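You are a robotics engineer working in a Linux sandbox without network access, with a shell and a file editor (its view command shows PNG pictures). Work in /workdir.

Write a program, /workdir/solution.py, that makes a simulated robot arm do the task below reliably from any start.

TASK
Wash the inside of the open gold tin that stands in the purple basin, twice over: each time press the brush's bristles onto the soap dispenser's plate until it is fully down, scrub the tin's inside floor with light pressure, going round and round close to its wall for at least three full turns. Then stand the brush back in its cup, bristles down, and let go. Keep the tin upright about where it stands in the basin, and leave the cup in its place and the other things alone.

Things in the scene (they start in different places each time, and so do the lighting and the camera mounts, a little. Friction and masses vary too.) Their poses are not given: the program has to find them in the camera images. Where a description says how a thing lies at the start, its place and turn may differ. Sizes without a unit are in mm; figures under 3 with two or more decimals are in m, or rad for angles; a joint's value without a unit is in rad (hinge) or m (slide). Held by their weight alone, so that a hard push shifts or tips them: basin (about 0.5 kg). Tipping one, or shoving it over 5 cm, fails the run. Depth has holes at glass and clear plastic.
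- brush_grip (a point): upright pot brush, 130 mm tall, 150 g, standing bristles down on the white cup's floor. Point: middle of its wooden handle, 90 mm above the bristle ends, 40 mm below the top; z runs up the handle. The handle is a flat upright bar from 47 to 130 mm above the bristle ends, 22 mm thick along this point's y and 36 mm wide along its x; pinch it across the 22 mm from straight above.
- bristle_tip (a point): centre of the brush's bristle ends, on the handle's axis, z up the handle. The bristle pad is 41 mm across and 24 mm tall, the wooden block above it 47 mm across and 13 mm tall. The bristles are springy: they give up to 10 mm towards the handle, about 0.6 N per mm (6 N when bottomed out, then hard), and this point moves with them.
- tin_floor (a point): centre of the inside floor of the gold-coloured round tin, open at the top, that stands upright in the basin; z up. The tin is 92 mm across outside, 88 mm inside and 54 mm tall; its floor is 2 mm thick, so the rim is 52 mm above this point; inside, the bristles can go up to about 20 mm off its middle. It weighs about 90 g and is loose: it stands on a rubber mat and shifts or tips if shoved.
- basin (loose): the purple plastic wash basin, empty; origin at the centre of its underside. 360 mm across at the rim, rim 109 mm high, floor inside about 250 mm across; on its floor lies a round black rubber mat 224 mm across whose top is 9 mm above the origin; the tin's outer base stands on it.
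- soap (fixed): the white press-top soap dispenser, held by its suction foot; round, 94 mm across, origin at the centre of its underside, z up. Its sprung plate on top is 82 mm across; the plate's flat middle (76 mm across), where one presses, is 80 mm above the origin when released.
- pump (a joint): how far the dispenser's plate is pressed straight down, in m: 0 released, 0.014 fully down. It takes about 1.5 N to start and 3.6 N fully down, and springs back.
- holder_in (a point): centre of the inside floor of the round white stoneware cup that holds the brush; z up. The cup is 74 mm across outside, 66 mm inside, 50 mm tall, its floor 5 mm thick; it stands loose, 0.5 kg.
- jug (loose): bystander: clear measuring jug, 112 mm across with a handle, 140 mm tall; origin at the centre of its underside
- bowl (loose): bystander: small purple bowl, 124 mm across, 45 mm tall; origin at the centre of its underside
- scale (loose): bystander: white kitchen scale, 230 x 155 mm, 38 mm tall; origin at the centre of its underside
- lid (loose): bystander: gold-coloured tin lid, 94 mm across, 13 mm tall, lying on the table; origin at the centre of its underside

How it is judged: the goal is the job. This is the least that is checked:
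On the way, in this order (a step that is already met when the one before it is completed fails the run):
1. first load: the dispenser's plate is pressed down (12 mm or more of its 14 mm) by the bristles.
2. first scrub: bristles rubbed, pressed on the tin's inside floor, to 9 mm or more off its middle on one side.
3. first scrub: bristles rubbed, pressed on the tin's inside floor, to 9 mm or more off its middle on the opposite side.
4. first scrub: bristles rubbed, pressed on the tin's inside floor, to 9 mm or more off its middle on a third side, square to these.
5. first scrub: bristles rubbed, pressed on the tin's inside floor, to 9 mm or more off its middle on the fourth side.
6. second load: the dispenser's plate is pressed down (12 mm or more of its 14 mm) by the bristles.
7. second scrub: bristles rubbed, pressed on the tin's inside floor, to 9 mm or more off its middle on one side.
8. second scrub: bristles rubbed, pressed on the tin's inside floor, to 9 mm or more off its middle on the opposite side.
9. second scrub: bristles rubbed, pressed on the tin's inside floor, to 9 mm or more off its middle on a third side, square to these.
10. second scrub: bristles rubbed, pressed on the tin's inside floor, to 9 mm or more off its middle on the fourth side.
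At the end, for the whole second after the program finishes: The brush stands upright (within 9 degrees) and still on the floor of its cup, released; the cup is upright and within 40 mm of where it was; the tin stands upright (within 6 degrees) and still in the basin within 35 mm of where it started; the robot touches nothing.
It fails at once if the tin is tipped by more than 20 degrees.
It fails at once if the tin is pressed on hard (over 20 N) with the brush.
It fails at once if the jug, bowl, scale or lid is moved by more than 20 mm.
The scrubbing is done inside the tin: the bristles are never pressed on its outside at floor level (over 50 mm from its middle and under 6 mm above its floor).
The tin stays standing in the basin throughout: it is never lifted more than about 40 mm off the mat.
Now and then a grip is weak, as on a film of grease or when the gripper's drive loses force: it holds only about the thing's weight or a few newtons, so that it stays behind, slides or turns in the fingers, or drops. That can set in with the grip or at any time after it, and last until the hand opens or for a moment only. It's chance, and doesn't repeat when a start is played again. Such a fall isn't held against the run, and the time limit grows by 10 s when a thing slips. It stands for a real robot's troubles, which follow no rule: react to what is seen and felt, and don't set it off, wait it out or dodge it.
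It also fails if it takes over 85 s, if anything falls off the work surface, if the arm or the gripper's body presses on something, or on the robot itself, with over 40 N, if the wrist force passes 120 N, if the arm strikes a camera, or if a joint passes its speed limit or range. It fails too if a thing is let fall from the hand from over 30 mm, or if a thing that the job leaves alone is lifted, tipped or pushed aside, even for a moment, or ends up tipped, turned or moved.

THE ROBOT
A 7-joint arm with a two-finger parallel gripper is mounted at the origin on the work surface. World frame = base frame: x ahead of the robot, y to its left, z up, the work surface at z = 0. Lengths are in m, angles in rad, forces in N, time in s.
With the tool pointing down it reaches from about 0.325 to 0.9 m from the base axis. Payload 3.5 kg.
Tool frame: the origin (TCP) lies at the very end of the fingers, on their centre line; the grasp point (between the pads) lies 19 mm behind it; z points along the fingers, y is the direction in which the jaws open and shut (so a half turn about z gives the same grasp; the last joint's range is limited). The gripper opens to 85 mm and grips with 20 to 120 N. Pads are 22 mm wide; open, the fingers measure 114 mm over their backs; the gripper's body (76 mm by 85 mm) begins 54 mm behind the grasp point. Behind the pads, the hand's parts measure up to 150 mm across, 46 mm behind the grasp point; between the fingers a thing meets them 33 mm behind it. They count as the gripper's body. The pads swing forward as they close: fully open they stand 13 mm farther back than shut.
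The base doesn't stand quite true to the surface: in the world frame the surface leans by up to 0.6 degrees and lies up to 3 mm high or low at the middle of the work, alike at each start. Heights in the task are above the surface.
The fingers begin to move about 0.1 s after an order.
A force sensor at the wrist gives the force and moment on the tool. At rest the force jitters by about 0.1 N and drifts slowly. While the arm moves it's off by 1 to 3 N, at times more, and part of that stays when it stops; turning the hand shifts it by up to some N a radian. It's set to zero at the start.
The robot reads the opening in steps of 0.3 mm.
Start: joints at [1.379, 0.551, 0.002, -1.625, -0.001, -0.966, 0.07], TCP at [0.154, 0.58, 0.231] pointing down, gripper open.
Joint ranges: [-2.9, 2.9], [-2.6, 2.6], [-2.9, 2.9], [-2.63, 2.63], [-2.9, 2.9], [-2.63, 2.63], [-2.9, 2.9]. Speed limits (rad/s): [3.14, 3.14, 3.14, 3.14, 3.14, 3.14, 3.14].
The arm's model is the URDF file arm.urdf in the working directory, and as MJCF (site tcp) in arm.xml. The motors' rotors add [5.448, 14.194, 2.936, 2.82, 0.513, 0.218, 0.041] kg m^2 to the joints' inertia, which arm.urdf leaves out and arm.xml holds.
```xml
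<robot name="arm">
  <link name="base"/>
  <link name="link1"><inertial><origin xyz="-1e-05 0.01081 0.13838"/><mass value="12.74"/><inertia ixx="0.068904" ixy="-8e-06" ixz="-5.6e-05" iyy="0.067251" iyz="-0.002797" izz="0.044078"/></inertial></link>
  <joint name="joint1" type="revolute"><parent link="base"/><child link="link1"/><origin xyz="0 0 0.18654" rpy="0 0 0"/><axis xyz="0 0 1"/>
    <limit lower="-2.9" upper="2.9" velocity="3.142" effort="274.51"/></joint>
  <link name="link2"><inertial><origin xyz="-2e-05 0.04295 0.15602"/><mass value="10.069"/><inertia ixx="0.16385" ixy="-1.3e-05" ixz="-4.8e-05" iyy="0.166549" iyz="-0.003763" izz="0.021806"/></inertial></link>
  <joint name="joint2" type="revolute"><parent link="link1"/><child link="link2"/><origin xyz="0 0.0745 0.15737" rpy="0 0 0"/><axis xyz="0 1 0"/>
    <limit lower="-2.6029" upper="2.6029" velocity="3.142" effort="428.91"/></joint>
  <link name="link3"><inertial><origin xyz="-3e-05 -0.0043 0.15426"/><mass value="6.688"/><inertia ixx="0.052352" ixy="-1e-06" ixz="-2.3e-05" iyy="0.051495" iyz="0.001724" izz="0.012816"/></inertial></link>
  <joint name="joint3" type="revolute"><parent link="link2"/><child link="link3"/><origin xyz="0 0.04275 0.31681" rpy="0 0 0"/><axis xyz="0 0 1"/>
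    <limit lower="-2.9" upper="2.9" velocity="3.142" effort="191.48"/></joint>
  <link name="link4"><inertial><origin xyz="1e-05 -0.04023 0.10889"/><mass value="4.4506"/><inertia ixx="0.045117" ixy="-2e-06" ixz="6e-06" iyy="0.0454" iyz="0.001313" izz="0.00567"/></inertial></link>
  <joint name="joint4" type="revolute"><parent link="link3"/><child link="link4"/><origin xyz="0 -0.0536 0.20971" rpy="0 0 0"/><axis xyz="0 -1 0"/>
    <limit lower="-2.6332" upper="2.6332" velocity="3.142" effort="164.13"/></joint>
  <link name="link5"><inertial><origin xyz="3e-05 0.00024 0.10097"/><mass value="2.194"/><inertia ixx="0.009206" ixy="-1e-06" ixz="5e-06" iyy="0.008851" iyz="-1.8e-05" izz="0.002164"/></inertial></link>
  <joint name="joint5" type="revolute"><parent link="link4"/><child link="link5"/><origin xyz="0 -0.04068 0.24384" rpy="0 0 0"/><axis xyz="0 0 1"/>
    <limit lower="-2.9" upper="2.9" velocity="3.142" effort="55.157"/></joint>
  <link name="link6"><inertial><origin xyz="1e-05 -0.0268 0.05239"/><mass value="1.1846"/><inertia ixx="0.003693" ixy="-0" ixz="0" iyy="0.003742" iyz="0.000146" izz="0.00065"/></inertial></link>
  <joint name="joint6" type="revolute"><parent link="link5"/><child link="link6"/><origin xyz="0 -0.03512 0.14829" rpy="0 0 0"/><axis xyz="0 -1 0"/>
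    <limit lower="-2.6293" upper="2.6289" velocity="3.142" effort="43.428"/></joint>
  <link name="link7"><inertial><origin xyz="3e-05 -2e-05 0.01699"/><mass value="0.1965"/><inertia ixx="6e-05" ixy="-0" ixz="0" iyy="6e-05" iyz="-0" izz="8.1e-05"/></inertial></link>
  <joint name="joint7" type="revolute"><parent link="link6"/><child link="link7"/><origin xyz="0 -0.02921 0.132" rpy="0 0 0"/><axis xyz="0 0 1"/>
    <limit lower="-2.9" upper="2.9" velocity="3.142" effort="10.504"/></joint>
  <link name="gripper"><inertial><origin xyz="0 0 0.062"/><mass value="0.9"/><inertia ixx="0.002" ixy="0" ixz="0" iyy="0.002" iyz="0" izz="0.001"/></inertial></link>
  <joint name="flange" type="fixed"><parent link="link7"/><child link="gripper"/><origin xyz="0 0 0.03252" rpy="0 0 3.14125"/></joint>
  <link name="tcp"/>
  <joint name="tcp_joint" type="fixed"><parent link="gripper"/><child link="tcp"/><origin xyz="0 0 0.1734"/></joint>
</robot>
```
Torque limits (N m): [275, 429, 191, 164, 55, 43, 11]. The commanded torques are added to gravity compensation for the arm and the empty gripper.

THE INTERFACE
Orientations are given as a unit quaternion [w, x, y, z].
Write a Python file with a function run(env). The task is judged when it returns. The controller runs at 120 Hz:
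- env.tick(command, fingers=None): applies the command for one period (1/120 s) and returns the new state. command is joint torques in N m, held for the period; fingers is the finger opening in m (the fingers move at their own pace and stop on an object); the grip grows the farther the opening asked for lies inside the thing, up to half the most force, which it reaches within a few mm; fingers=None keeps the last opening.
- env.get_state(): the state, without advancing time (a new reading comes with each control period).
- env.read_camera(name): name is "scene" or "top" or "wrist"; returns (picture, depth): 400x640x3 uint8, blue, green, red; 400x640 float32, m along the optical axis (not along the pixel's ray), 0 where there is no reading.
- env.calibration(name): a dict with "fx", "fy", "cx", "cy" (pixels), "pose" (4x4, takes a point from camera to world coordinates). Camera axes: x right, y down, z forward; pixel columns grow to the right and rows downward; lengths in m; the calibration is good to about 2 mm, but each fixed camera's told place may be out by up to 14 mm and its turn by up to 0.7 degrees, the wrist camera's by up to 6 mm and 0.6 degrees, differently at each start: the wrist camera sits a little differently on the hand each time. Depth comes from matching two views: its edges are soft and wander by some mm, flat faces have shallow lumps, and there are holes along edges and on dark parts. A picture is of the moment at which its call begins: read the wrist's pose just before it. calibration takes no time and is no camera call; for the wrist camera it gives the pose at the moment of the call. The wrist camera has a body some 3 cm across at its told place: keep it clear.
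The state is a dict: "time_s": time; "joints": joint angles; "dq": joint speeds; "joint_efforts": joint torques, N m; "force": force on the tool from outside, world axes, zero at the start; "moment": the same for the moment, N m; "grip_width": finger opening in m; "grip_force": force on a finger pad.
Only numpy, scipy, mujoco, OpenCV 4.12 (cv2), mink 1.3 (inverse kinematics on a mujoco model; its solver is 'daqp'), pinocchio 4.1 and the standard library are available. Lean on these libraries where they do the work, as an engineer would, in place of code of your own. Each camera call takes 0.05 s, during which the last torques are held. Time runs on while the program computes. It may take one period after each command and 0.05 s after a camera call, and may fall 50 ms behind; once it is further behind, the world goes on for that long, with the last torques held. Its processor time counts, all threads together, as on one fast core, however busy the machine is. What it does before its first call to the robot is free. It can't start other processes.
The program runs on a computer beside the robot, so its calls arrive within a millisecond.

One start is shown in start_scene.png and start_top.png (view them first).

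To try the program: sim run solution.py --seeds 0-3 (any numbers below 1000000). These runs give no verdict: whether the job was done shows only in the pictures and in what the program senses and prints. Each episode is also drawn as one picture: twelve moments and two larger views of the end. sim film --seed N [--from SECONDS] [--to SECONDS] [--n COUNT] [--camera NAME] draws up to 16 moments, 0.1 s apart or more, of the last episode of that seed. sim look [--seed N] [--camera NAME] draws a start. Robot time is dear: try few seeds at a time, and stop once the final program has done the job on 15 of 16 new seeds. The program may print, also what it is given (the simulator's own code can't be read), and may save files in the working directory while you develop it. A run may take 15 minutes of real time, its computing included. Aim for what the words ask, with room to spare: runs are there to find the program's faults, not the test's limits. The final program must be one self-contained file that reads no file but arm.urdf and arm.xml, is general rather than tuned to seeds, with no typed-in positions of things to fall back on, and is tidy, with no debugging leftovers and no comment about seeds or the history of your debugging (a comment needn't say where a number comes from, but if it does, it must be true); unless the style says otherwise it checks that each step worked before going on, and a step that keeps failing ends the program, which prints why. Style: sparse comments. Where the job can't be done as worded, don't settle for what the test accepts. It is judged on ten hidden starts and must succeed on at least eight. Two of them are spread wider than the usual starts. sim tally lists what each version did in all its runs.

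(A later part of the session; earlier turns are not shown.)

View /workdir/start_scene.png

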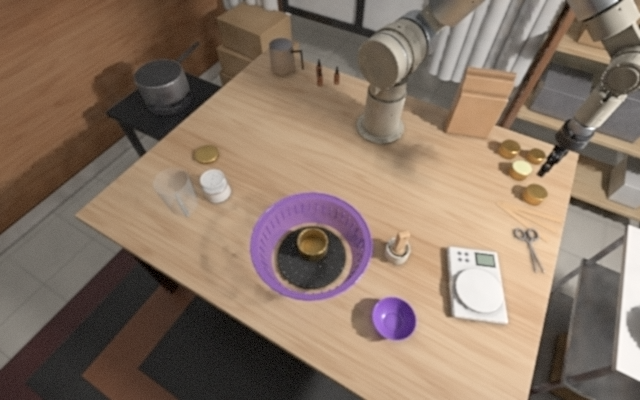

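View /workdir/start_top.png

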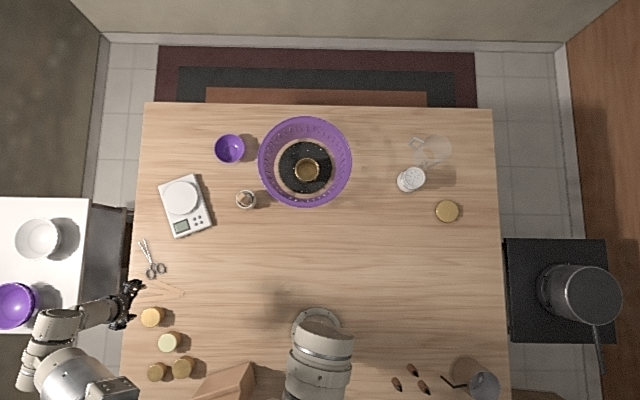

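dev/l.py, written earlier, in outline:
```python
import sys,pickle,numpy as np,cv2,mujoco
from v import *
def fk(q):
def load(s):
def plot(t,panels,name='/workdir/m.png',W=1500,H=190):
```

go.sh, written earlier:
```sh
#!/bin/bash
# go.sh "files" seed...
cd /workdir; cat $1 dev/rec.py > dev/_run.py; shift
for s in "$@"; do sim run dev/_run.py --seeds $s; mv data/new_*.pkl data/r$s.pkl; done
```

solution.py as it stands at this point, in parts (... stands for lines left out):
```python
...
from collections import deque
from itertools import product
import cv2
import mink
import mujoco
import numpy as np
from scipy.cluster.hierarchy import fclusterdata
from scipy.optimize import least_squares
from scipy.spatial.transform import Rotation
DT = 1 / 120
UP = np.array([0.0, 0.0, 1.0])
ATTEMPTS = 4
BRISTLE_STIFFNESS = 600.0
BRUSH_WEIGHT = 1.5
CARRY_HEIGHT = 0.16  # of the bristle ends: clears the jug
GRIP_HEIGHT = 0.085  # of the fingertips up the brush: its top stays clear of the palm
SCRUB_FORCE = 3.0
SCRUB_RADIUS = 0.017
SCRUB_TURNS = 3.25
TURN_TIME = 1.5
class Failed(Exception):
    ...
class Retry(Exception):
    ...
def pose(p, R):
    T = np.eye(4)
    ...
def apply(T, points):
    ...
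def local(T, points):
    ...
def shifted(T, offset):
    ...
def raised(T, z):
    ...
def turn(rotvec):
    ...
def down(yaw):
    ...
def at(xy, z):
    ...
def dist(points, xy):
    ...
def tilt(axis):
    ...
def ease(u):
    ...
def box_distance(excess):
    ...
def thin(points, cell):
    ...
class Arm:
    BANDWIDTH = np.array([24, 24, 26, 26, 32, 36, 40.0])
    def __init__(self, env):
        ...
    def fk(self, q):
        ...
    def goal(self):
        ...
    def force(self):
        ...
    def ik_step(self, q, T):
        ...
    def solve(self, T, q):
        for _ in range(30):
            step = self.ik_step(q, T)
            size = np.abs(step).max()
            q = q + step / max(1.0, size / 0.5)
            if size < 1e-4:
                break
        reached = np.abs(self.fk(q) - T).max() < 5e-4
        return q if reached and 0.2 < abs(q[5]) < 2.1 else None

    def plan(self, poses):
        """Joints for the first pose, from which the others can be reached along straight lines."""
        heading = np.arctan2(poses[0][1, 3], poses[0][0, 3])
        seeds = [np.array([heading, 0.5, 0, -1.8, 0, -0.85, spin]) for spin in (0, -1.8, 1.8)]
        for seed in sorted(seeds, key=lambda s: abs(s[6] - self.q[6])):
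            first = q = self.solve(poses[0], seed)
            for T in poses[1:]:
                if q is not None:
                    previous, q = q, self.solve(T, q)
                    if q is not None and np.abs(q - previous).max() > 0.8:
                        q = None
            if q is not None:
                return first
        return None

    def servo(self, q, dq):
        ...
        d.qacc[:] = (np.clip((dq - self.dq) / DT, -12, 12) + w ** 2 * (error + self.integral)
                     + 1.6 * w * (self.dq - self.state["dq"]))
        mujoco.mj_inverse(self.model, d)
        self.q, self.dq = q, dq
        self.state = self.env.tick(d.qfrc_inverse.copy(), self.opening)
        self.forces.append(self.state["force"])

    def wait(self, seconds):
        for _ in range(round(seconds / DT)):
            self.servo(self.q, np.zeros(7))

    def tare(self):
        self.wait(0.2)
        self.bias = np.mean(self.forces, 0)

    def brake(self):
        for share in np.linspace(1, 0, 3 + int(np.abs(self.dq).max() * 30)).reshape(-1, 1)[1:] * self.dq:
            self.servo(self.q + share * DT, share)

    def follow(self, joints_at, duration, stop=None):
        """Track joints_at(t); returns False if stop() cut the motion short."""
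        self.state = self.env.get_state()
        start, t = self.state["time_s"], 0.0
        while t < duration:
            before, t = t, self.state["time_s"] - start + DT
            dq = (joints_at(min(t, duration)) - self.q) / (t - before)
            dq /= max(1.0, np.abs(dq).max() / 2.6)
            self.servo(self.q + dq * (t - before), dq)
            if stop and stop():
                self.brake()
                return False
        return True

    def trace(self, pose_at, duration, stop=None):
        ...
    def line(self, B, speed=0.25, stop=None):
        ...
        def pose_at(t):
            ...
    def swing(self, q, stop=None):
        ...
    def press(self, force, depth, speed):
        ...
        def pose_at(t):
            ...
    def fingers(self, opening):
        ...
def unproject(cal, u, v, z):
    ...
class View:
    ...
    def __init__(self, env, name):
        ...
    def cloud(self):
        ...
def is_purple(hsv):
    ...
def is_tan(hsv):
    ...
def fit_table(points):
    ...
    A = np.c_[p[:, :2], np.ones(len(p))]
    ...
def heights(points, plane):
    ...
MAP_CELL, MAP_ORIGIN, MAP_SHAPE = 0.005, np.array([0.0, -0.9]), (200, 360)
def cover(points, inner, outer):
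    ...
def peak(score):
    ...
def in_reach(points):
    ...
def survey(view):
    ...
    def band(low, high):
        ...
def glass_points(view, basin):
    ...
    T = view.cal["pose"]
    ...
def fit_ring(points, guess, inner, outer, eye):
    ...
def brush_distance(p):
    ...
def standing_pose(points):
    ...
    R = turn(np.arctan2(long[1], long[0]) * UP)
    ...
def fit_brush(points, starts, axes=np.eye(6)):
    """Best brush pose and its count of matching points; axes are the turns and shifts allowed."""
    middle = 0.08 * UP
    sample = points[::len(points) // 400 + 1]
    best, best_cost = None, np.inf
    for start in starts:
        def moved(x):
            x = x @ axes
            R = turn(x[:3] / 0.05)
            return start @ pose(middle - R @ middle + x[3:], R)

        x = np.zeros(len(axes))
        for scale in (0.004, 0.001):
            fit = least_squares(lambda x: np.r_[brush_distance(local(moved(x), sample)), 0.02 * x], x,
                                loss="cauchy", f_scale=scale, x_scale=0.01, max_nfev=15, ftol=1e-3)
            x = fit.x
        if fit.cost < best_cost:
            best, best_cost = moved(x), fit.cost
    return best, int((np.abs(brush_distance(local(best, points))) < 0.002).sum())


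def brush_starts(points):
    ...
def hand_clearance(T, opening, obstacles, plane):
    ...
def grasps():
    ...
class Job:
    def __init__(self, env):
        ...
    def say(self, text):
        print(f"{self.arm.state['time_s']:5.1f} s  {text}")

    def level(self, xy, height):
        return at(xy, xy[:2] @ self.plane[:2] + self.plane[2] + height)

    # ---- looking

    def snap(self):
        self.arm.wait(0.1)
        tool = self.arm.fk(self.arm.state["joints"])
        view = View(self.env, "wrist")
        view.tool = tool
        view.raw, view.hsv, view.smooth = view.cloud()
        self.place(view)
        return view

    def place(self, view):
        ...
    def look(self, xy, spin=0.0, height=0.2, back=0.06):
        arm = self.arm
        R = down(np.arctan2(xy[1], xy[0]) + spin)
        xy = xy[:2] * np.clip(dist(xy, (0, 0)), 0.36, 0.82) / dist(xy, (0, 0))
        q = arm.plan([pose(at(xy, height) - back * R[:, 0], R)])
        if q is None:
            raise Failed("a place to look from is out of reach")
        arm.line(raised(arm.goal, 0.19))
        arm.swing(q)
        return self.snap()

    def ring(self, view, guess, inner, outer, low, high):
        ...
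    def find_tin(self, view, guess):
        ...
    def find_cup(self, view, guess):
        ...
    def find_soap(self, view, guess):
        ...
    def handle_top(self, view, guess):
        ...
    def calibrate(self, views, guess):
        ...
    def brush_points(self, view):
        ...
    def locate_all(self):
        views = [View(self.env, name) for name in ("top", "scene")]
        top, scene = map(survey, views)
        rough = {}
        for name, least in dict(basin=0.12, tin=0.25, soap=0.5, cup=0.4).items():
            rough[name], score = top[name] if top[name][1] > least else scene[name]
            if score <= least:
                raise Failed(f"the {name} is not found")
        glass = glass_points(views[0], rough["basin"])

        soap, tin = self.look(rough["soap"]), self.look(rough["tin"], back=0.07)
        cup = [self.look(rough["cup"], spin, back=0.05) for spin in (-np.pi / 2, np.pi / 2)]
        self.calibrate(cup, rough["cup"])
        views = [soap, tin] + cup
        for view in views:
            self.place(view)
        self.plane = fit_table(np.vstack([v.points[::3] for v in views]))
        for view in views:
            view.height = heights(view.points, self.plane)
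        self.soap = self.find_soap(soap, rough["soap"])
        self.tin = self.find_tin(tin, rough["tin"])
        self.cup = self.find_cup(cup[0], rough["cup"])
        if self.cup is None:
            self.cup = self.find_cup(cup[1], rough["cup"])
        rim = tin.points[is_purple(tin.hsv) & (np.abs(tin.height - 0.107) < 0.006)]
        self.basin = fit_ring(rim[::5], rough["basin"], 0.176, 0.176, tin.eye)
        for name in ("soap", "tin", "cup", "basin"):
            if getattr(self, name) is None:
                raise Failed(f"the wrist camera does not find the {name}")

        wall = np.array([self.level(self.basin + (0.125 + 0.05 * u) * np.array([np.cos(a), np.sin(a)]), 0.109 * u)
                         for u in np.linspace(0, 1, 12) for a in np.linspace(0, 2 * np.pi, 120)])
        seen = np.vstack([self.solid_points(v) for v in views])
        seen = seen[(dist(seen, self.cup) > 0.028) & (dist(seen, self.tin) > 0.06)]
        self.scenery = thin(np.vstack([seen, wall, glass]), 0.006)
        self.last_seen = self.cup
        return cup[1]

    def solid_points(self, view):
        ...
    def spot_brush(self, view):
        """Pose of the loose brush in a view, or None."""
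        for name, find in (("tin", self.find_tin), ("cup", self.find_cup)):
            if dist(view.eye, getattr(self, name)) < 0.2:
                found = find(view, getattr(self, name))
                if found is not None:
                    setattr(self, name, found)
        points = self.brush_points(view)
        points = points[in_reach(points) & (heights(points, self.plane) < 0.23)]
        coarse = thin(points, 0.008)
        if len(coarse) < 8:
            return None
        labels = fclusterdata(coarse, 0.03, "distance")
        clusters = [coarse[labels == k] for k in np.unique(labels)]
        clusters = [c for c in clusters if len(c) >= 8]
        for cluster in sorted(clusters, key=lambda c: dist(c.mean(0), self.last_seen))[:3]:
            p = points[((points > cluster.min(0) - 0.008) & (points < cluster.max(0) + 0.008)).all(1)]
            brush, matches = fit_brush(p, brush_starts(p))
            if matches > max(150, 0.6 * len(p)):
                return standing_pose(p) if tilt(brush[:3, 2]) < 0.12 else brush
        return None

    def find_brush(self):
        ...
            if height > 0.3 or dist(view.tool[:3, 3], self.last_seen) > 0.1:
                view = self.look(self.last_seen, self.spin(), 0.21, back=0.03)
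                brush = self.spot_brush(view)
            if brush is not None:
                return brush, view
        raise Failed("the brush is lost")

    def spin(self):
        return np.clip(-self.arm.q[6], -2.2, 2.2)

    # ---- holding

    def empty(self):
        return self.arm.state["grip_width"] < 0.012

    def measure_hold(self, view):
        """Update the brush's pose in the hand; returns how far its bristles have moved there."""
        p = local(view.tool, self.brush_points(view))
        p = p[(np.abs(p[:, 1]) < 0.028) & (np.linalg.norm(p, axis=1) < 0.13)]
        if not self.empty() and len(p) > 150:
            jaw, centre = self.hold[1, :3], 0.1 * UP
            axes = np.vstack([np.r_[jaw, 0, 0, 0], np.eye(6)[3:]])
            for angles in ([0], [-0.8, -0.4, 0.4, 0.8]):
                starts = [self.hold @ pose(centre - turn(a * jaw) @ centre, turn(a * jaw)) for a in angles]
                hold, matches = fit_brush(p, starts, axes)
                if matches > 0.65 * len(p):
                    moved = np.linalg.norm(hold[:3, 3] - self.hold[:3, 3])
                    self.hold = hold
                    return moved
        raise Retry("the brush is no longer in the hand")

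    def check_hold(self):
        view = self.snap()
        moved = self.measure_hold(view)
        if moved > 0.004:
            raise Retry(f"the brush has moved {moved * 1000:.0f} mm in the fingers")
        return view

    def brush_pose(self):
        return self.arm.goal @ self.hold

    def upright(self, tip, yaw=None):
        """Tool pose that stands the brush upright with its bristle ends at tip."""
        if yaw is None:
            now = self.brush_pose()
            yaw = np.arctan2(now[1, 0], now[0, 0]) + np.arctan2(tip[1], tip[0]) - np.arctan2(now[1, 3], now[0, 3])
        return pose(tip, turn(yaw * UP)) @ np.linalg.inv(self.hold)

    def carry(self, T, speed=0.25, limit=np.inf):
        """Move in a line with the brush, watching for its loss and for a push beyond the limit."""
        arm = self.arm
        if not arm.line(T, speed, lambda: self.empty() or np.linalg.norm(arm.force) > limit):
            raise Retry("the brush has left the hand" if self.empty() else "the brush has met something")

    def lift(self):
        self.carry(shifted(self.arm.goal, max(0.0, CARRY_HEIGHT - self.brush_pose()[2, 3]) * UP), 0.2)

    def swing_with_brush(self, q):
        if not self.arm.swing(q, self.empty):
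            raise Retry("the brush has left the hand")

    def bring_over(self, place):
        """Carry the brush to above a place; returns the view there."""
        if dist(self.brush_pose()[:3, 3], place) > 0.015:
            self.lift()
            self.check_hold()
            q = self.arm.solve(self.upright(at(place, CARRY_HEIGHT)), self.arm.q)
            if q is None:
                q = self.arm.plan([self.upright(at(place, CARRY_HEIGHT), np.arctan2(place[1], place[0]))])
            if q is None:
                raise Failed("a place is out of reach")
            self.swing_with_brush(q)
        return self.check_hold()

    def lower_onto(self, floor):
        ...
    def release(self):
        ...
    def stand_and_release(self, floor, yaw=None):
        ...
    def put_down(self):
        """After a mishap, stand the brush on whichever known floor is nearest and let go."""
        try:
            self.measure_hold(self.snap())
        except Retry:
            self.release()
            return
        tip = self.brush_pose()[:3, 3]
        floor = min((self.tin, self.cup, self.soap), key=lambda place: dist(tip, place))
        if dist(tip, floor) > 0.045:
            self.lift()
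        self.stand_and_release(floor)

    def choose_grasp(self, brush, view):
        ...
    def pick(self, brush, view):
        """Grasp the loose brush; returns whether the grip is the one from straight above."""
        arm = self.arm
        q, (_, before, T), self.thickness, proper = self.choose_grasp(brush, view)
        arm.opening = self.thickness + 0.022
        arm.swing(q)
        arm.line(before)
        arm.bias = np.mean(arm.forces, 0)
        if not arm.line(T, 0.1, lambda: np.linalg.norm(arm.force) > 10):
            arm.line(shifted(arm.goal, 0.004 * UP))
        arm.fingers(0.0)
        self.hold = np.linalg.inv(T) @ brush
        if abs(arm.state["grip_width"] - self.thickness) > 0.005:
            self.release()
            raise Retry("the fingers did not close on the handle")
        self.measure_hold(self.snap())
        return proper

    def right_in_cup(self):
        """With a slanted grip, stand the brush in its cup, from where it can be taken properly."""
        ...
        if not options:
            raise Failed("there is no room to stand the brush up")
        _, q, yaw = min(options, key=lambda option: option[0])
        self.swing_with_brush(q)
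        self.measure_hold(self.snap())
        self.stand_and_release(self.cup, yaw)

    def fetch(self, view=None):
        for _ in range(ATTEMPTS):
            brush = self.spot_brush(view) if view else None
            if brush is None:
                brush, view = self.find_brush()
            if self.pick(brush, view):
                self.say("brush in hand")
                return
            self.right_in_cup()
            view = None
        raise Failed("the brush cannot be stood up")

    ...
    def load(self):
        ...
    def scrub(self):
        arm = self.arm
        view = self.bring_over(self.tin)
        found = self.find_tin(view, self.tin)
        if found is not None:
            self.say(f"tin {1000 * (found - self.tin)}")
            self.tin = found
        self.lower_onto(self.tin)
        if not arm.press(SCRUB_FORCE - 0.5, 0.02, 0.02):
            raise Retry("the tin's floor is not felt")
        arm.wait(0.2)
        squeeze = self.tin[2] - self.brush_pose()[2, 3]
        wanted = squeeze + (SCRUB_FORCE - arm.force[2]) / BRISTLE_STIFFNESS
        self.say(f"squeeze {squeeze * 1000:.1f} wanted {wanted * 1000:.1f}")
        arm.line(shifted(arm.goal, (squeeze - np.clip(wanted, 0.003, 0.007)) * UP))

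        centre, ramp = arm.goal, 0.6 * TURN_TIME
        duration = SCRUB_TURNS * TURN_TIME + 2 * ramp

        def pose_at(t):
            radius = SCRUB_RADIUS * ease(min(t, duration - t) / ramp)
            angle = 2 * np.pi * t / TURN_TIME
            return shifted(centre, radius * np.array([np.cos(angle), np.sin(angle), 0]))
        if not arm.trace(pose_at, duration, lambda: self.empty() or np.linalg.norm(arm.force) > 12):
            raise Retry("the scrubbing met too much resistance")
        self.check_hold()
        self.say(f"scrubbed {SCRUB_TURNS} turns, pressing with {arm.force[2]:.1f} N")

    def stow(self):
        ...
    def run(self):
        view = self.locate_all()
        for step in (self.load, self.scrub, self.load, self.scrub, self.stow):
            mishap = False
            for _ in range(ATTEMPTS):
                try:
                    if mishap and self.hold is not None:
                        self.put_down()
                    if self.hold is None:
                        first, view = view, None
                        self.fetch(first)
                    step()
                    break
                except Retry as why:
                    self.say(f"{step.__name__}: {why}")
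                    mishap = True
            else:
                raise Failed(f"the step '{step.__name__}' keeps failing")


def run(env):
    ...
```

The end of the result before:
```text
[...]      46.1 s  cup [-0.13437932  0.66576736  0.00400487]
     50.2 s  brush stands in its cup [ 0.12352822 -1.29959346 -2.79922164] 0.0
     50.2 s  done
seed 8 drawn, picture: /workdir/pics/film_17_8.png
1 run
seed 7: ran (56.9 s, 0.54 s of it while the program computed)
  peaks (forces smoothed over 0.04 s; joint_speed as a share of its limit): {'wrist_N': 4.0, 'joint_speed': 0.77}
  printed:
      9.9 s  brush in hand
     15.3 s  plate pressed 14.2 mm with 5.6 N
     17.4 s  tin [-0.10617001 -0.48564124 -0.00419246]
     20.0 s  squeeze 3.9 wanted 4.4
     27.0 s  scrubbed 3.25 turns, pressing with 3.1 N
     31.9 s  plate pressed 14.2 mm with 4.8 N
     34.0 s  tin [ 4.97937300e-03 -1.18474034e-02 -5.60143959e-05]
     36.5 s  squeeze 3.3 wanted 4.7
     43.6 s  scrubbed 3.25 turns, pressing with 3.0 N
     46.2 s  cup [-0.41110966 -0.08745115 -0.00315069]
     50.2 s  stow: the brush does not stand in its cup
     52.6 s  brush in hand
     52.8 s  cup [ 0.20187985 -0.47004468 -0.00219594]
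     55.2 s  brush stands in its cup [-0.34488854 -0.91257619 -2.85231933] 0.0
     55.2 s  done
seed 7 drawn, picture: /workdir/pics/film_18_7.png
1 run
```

```bash
cd /workdir; python3 dev/l.py 9 12 29; cat > dev/t3.py <<'E'
import sys,time;sys.path[:0]=['dev','.']
from l import *
import solution as S
def replay(seed):
    L,F=load(seed)
    class E:
        fr=F[0]
        def get_state(s): return s.fr[4]
        def pick(s,n): return F[0] if n=='top' else F[1] if n=='scene' else s.fr
        def calibration(s,n): return s.pick(n)[3]
        def read_camera(s,n): return s.pick(n)[1:3]
        def tick(s,*a): return s.get_state()
    e=E();e.fr=F[2];j=S.Job(e);order=iter(range(2,99))
    def look(*a,**k): e.fr=F[next(order)];return j.snap()
    j.look=look;j.locate_all()
    def at(t):
        e.fr=min(F[2:],key=lambda f:abs(f[4]['time_s']-t));return j.snap()
    return L,F,j,at
if __name__=='__main__':
    L,F,j,at=replay(7);v=at(50.0);print(j.cup);p=j.brush_points(v);p=p[S.dist(p,j.cup)<.08];print(len(p))
    for st in S.brush_starts(p):
        b,n=S.fit_brush(p,[st]);print(b[:3,3]-j.cup,b[:3,2],n)
    print(j.spot_brush(v));cv2.imwrite('m2.png',v.picture)
E
python3 dev/t3.py
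```

View /workdir/m.png

View /workdir/m2.png

```text
[ 0.4956 -0.4195  0.0038]
824
[-0.0009  0.0013 -0.0024] [ 0.0027 -0.0144  0.9999] 820
[-0.0009  0.0013 -0.0024] [ 0.0027 -0.0144  0.9999] 820
[-0.0009  0.0013 -0.0024] [ 0.0027 -0.0144  0.9999] 820
[-0.0009  0.0013 -0.0024] [ 0.0027 -0.0144  0.9999] 820
[-0.0009  0.0013 -0.0024] [ 0.0027 -0.0144  0.9999] 820
[ 0.0039 -0.0086  0.1508] [ 0.0089  0.0422 -0.9991] 614
[ 0.0049 -0.0063  0.1509] [ 0.0001  0.021  -0.9998] 612
[[-0.7735 -0.6338  0.      0.4954]
 [ 0.6338 -0.7735  0.     -0.4206]
 [ 0.      0.      1.      0.0009]
 [ 0.      0.      0.      1.    ]]
```

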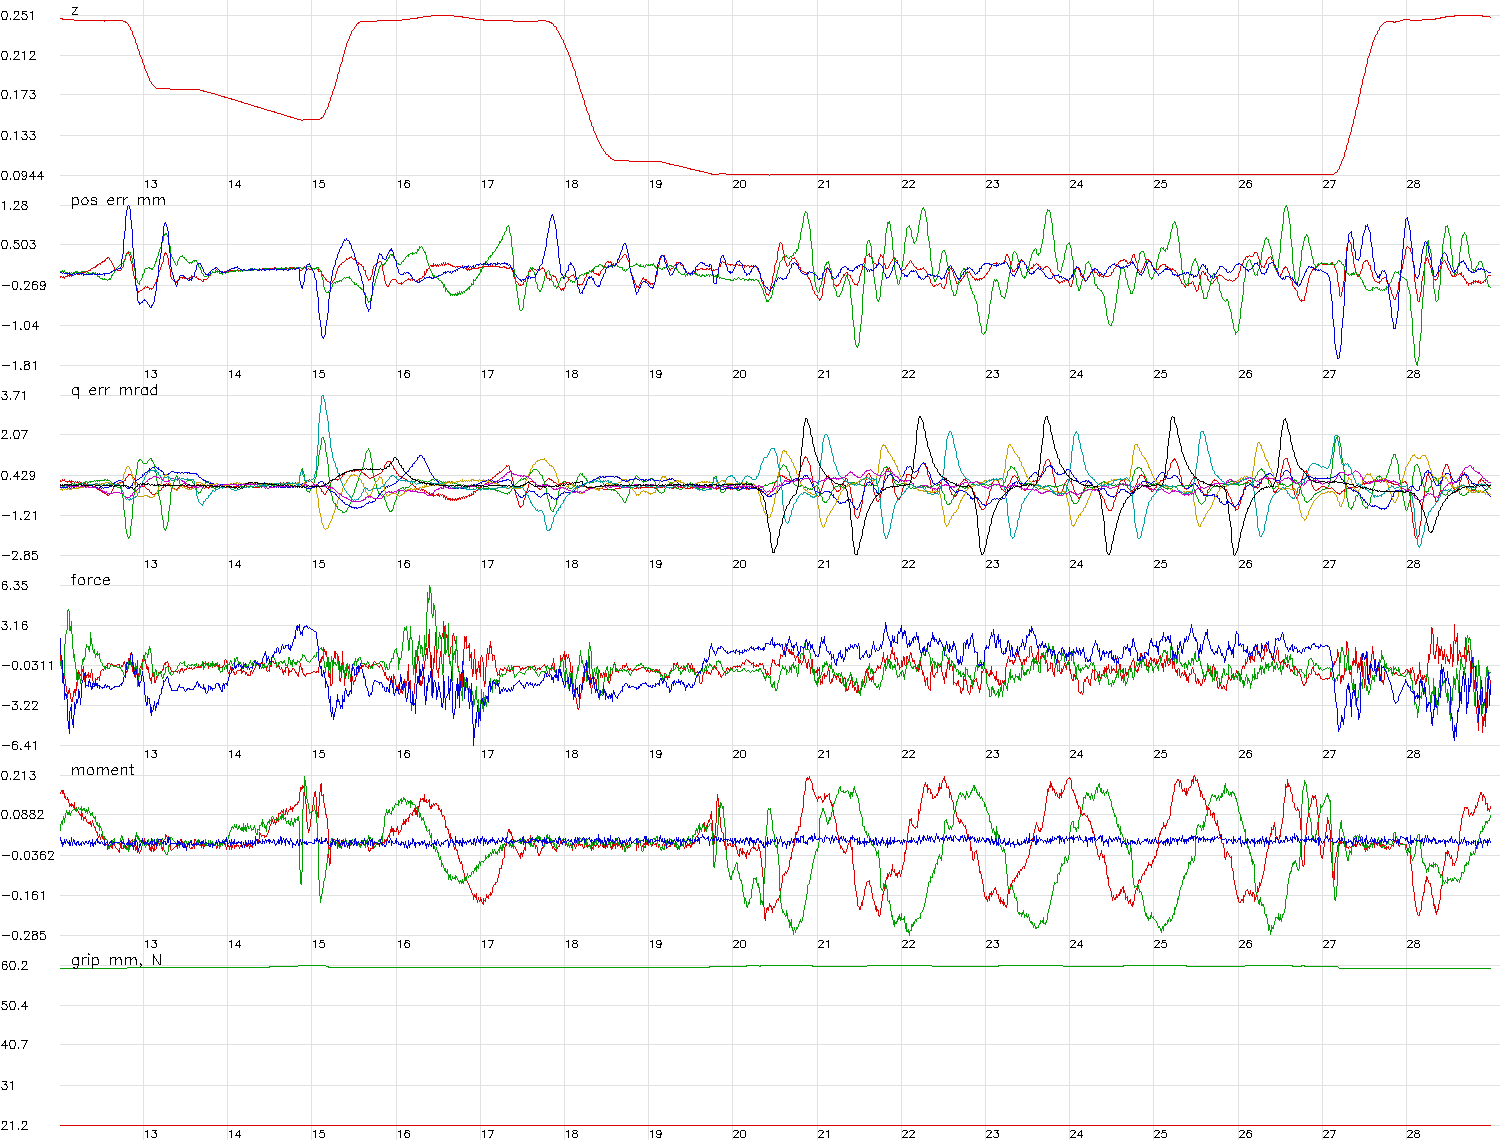

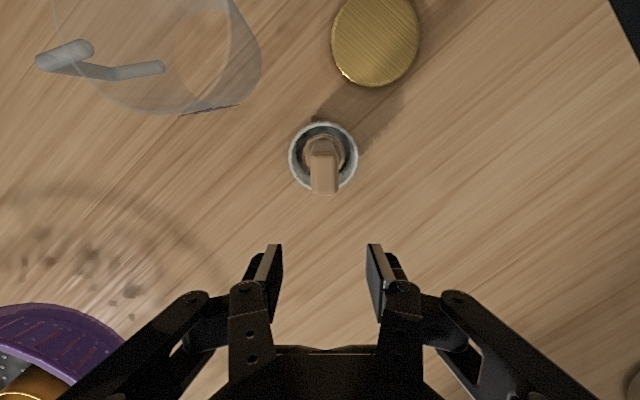

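```bash
cd /workdir; python3 - <<'E'
s=open('solution.py').read()
def rep(a,b):
    global s
    assert s.count(a)==1,(s.count(a),a)
    s=s.replace(a,b)
def between(a,b,new):
    global s
    i=s.index(a);k=s.index(b,i);s=s[:i]+new+s[k:]
rep("0.2 < abs(q[5]) < 2.1","-2.1 < q[5] < -0.2")
rep('''    def wait(self, seconds):
''','''    def wait(self, seconds):
        self.state = self.env.get_state()
''')
rep('''                self.brake()
                return False
        return True
''','''                self.brake()
                return False
            self.state = self.env.get_state()
        return True
''')
rep('''    def brake(self):
''','''    def brake(self):
        self.state = self.env.get_state()
''')
rep('''    def snap(self):
        self.arm.wait(0.1)
''','''    def snap(self, settle=0.1):
        self.arm.wait(settle)
''')
between("        labels = fclusterdata","    def spin(self)",'''        labels = fclusterdata(coarse[:, :2], 0.02, "distance")
        clusters = [coarse[labels == k] for k in np.unique(labels)]
        clusters = [c for c in clusters if len(c) >= 8]
        for cluster in sorted(clusters, key=lambda c: dist(c.mean(0), self.last_seen))[:3]:
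            p = points[((points > cluster.min(0) - 0.008) & (points < cluster.max(0) + 0.008)).all(1)]
            brush, on = fit_brush(p, brush_starts(p))
            if on.sum() > max(150, 0.6 * len(p)) and np.ptp(np.percentile(p[on] @ brush[:3, 2], [2, 98])) > 0.06:
                return standing_pose(p[on]) if tilt(brush[:3, 2]) < 0.12 else brush
        return None

    def find_brush(self, view):
        """Search the view, then where the brush was last seen, then farther off; returns its pose and a close view."""
        places = [self.last_seen, self.basin, self.soap, self.cup]
        while True:
            brush = self.spot_brush(view)
            if brush is not None:
                self.last_seen = apply(brush, 0.07 * UP)
                height = max(0.21, apply(brush, 0.13 * UP)[2] + 0.04)
                if view.tool[2, 3] > height + 0.06 or dist(view.tool[:3, 3], self.last_seen) > 0.1:
                    view = self.look(self.last_seen, self.spin(), height, back=0.03)
                    brush = self.spot_brush(view)
            if brush is not None:
                return brush, view
            if not places:
                raise Failed("the brush is lost")
            view = self.look(places.pop(0), self.spin(), 0.36, back=0.03)

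''')
rep('''"""Best brush pose and its count of matching points; axes''','''"""Best brush pose and which points lie on it; axes''')
rep("return best, int((np.abs(brush_distance(local(best, points))) < 0.002).sum())","return best, np.abs(brush_distance(local(best, points))) < 0.002")
rep('''                hold, matches = fit_brush(p, starts, axes)
                if matches > 0.65 * len(p):''','''                hold, on = fit_brush(p, starts, axes)
                if on.mean() > 0.75:''')
rep('''    def measure_hold(self, view):''','''    def weak(self):
        return self.empty() or self.arm.state["grip_force"] < 15

    def measure_hold(self, view):''')
between("    def check_hold(self):","    def brush_pose",'''    def check_hold(self, settle=0.1):
        view = self.snap(settle)
        moved = self.measure_hold(view)
        if moved > 0.004:
            raise Retry(f"the brush has moved {moved * 1000:.0f} mm in the fingers")
        if self.weak():
            raise Retry("the grip has gone weak")
        return view

''')
between("    def carry(self","    def swing_with_brush",'''    def carry(self, T, speed=0.25, limit=np.inf):
        """Move in a line with the brush, watching the grip and for a push beyond the limit."""
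        arm = self.arm
        if not arm.line(T, speed, lambda: self.weak() or np.linalg.norm(arm.force) > limit):
            raise Retry("the grip has failed" if self.weak() else "the brush has met something")

    def lifted(self):
        brush = self.brush_pose()
        height = CARRY_HEIGHT + 0.06 * tilt(brush[:3, 2])
        return shifted(self.arm.goal, max(0.0, height - brush[2, 3]) * UP)

''')
between("        if dist(self.brush_pose()[:3, 3], place) > 0.015:","            if q is None:\n                raise Failed(\"a place is out",'''        brush = self.brush_pose()
        if dist(brush[:3, 3], place) > 0.015 or tilt(brush[:3, 2]) > 0.1:
            self.carry(self.lifted(), 0.2)
            self.check_hold()
            q = self.arm.plan([self.upright(at(place, CARRY_HEIGHT))])
            if q is None:
                q = self.arm.plan([pose(at(place, 0.25), down(np.arctan2(place[1], place[0])))])
''')
rep("            self.lift()\n        self.stand_and_release(floor)","            self.arm.line(self.lifted())\n        self.stand_and_release(floor)")
rep('''        self.measure_hold(self.snap())
        return proper
''','''        self.measure_hold(self.snap())
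        self.carry(shifted(arm.goal, 0.01 * UP))
        if proper:
            self.check_hold()
        return proper
''')
between("    def fetch(self","            if self.pick(",'''    def fetch(self):
        for _ in range(ATTEMPTS):
            brush, view = self.find_brush(self.snap())
''')
rep("            self.right_in_cup()\n            view = None\n","            self.right_in_cup()\n")
rep('''        self.last_seen = self.cup
        return cup[1]
''','''        self.last_seen = self.cup
''')
rep("        view = self.locate_all()\n","        self.locate_all()\n")
rep('''                        first, view = view, None
                        self.fetch(first)
''','''                        self.fetch()
''')
between("        if not arm.trace(pose_at, duration, lambda: self.empty()","    def stow",'''        checks = list(arm.state["time_s"] + np.arange(TURN_TIME / 2, duration - 0.3, TURN_TIME / 2))

        def watch():
            if checks and arm.state["time_s"] > checks[0]:
                checks.pop(0)
                self.check_hold(settle=0)
            return self.weak() or np.linalg.norm(arm.force) > 11
        if not arm.trace(pose_at, duration, watch):
            raise Retry("the grip has failed" if self.weak() else "the scrubbing met too much resistance")
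        self.check_hold()
        self.say(f"scrubbed {SCRUB_TURNS} turns, pressing with {arm.force[2]:.1f} N")

''')
open('solution.py','w').write(s)
E
cat > dev/fault.py <<'E'

# test-only fault injection: FAULT=(from, to, opening); STOP_AFTER fetches
_tick0=None
class _Faulty:
    def __init__(s,e): s.e=e; s.t=0; s.cleared=False
    def __getattr__(s,n): return getattr(s.e,n)
    def tick(s,c,f=None):
        if FAULT[0]<=s.t<FAULT[1] and not s.cleared:
            if f>0.03: s.cleared=True
            else: f=FAULT[2]
        st=s.e.tick(c,f); s.t=st['time_s']
        if len(FAULT)>3 and st['grip_width']>0.015 and f is not None and f<0.03: st=dict(st,grip_force=60.)
        return st
    def get_state(s):
        st=s.e.get_state()
        return dict(st,grip_force=60.) if len(FAULT)>3 else st
def run(env):
    job=Job(_Faulty(env)); env.arm=job.arm
    f0=job.fetch; n=[0]
    def fetch():
        f0(); n[0]+=1
        if n[0]>=STOP_AFTER: raise Failed('test over')
    job.fetch=fetch
    cg=job.choose_grasp
    def choose(b,v):
        job.say(f'brush at {b[:3,3].round(3)} axis {b[:3,2].round(2)}'); r=cg(b,v); job.say(f'grasp z {r[1][2][:3,2].round(2)} {r[2:]} q {r[0].round(2)}'); return r
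    job.choose_grasp=choose
    try: job.run(); job.say('done')
    except Failed as w: job.say(f'gave up: {w}')
E
cat > dev/ft.sh <<'E'
#!/bin/bash
cd /workdir; echo "FAULT=($2); STOP_AFTER=${3:-2}" > dev/_f.py; dev/go.sh "solution.py dev/_f.py dev/fault.py" $1
E
chmod +x dev/ft.sh; dev/ft.sh 8 "11.6,11.9,0.035"
```

```text
seed 8: ran (19.65 s, 0.44 s of it while the program computed)
  peaks (forces smoothed over 0.04 s; joint_speed as a share of its limit): {'wrist_N': 4.46, 'joint_speed': 0.77}
  printed:
      7.3 s  brush at [ 0.404 -0.449  0.002] axis [0. 0. 1.]
      7.3 s  grasp z [ 0.  0. -1.] (0.022, True) q [-1.01  0.54  0.35 -1.77 -0.23 -0.87 -2.8 ]
     10.3 s  brush in hand
     12.5 s  load: the brush has left the hand
     15.4 s  brush at [ 0.494 -0.356 -0.002] axis [0. 0. 1.]
     15.4 s  grasp z [ 0.  0. -1.] (0.022, True) q [-0.72  0.56  0.25 -1.72 -0.17 -0.88 -2.8 ]
     18.3 s  brush in hand
     18.3 s  gave up: test over
seed 8 drawn, picture: /workdir/pics/film_19_8.png
1 run
```

```bash
cd /workdir; python3 - <<'E'
s=open('solution.py').read()
s=s.replace('''                    if q is not None:
                        return q, path''','''                    if q is not None and abs(q[6]) < 2.55:
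                        return q, path''')
open('solution.py','w').write(s)
E
dev/ft.sh 8 "12.0,12.3,0.035";  dev/ft.sh 9 "11.75,12.05,0.035"
```

```text
seed 8: ran (19.72 s, 0.47 s of it while the program computed)
  peaks (forces smoothed over 0.04 s; joint_speed as a share of its limit): {'wrist_N': 4.22, 'joint_speed': 0.77}
  printed:
      7.3 s  brush at [ 0.404 -0.449  0.002] axis [0. 0. 1.]
      7.3 s  grasp z [ 0.  0. -1.] (0.022, True) q [-0.76  0.61 -0.01 -1.65  0.01 -0.88  0.14]
     10.6 s  brush in hand
     13.0 s  load: the brush has left the hand
     15.8 s  brush at [ 0.556 -0.257 -0.001] axis [0. 0. 1.]
     15.8 s  grasp z [ 0.  0. -1.] (0.022, True) q [-0.37  0.62  0.   -1.63 -0.   -0.9   0.15]
     18.4 s  brush in hand
     18.4 s  gave up: test over
seed 8 drawn, picture: /workdir/pics/film_20_8.png
1 run
seed 9: ran (16.78 s, 0.38 s of it while the program computed)
  peaks (forces smoothed over 0.04 s; joint_speed as a share of its limit): {'wrist_N': 4.79, 'joint_speed': 0.77}
  printed:
      7.4 s  brush at [ 0.502 -0.433  0.003] axis [0. 0. 1.]
      7.4 s  grasp z [ 0.  0. -1.] (0.022, True) q [-0.65  0.7  -0.   -1.47  0.   -0.97 -0.77]
     10.3 s  brush in hand
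     12.7 s  load: the brush has left the hand
     15.3 s  brush at [ 0.562 -0.04   0.037] axis [ 0.95  0.31 -0.03]
     15.3 s  gave up: the brush lies where the hand cannot take it
seed 9 drawn, picture: /workdir/pics/film_21_9.png
1 run
```

View /workdir/pics/film_21_9.png

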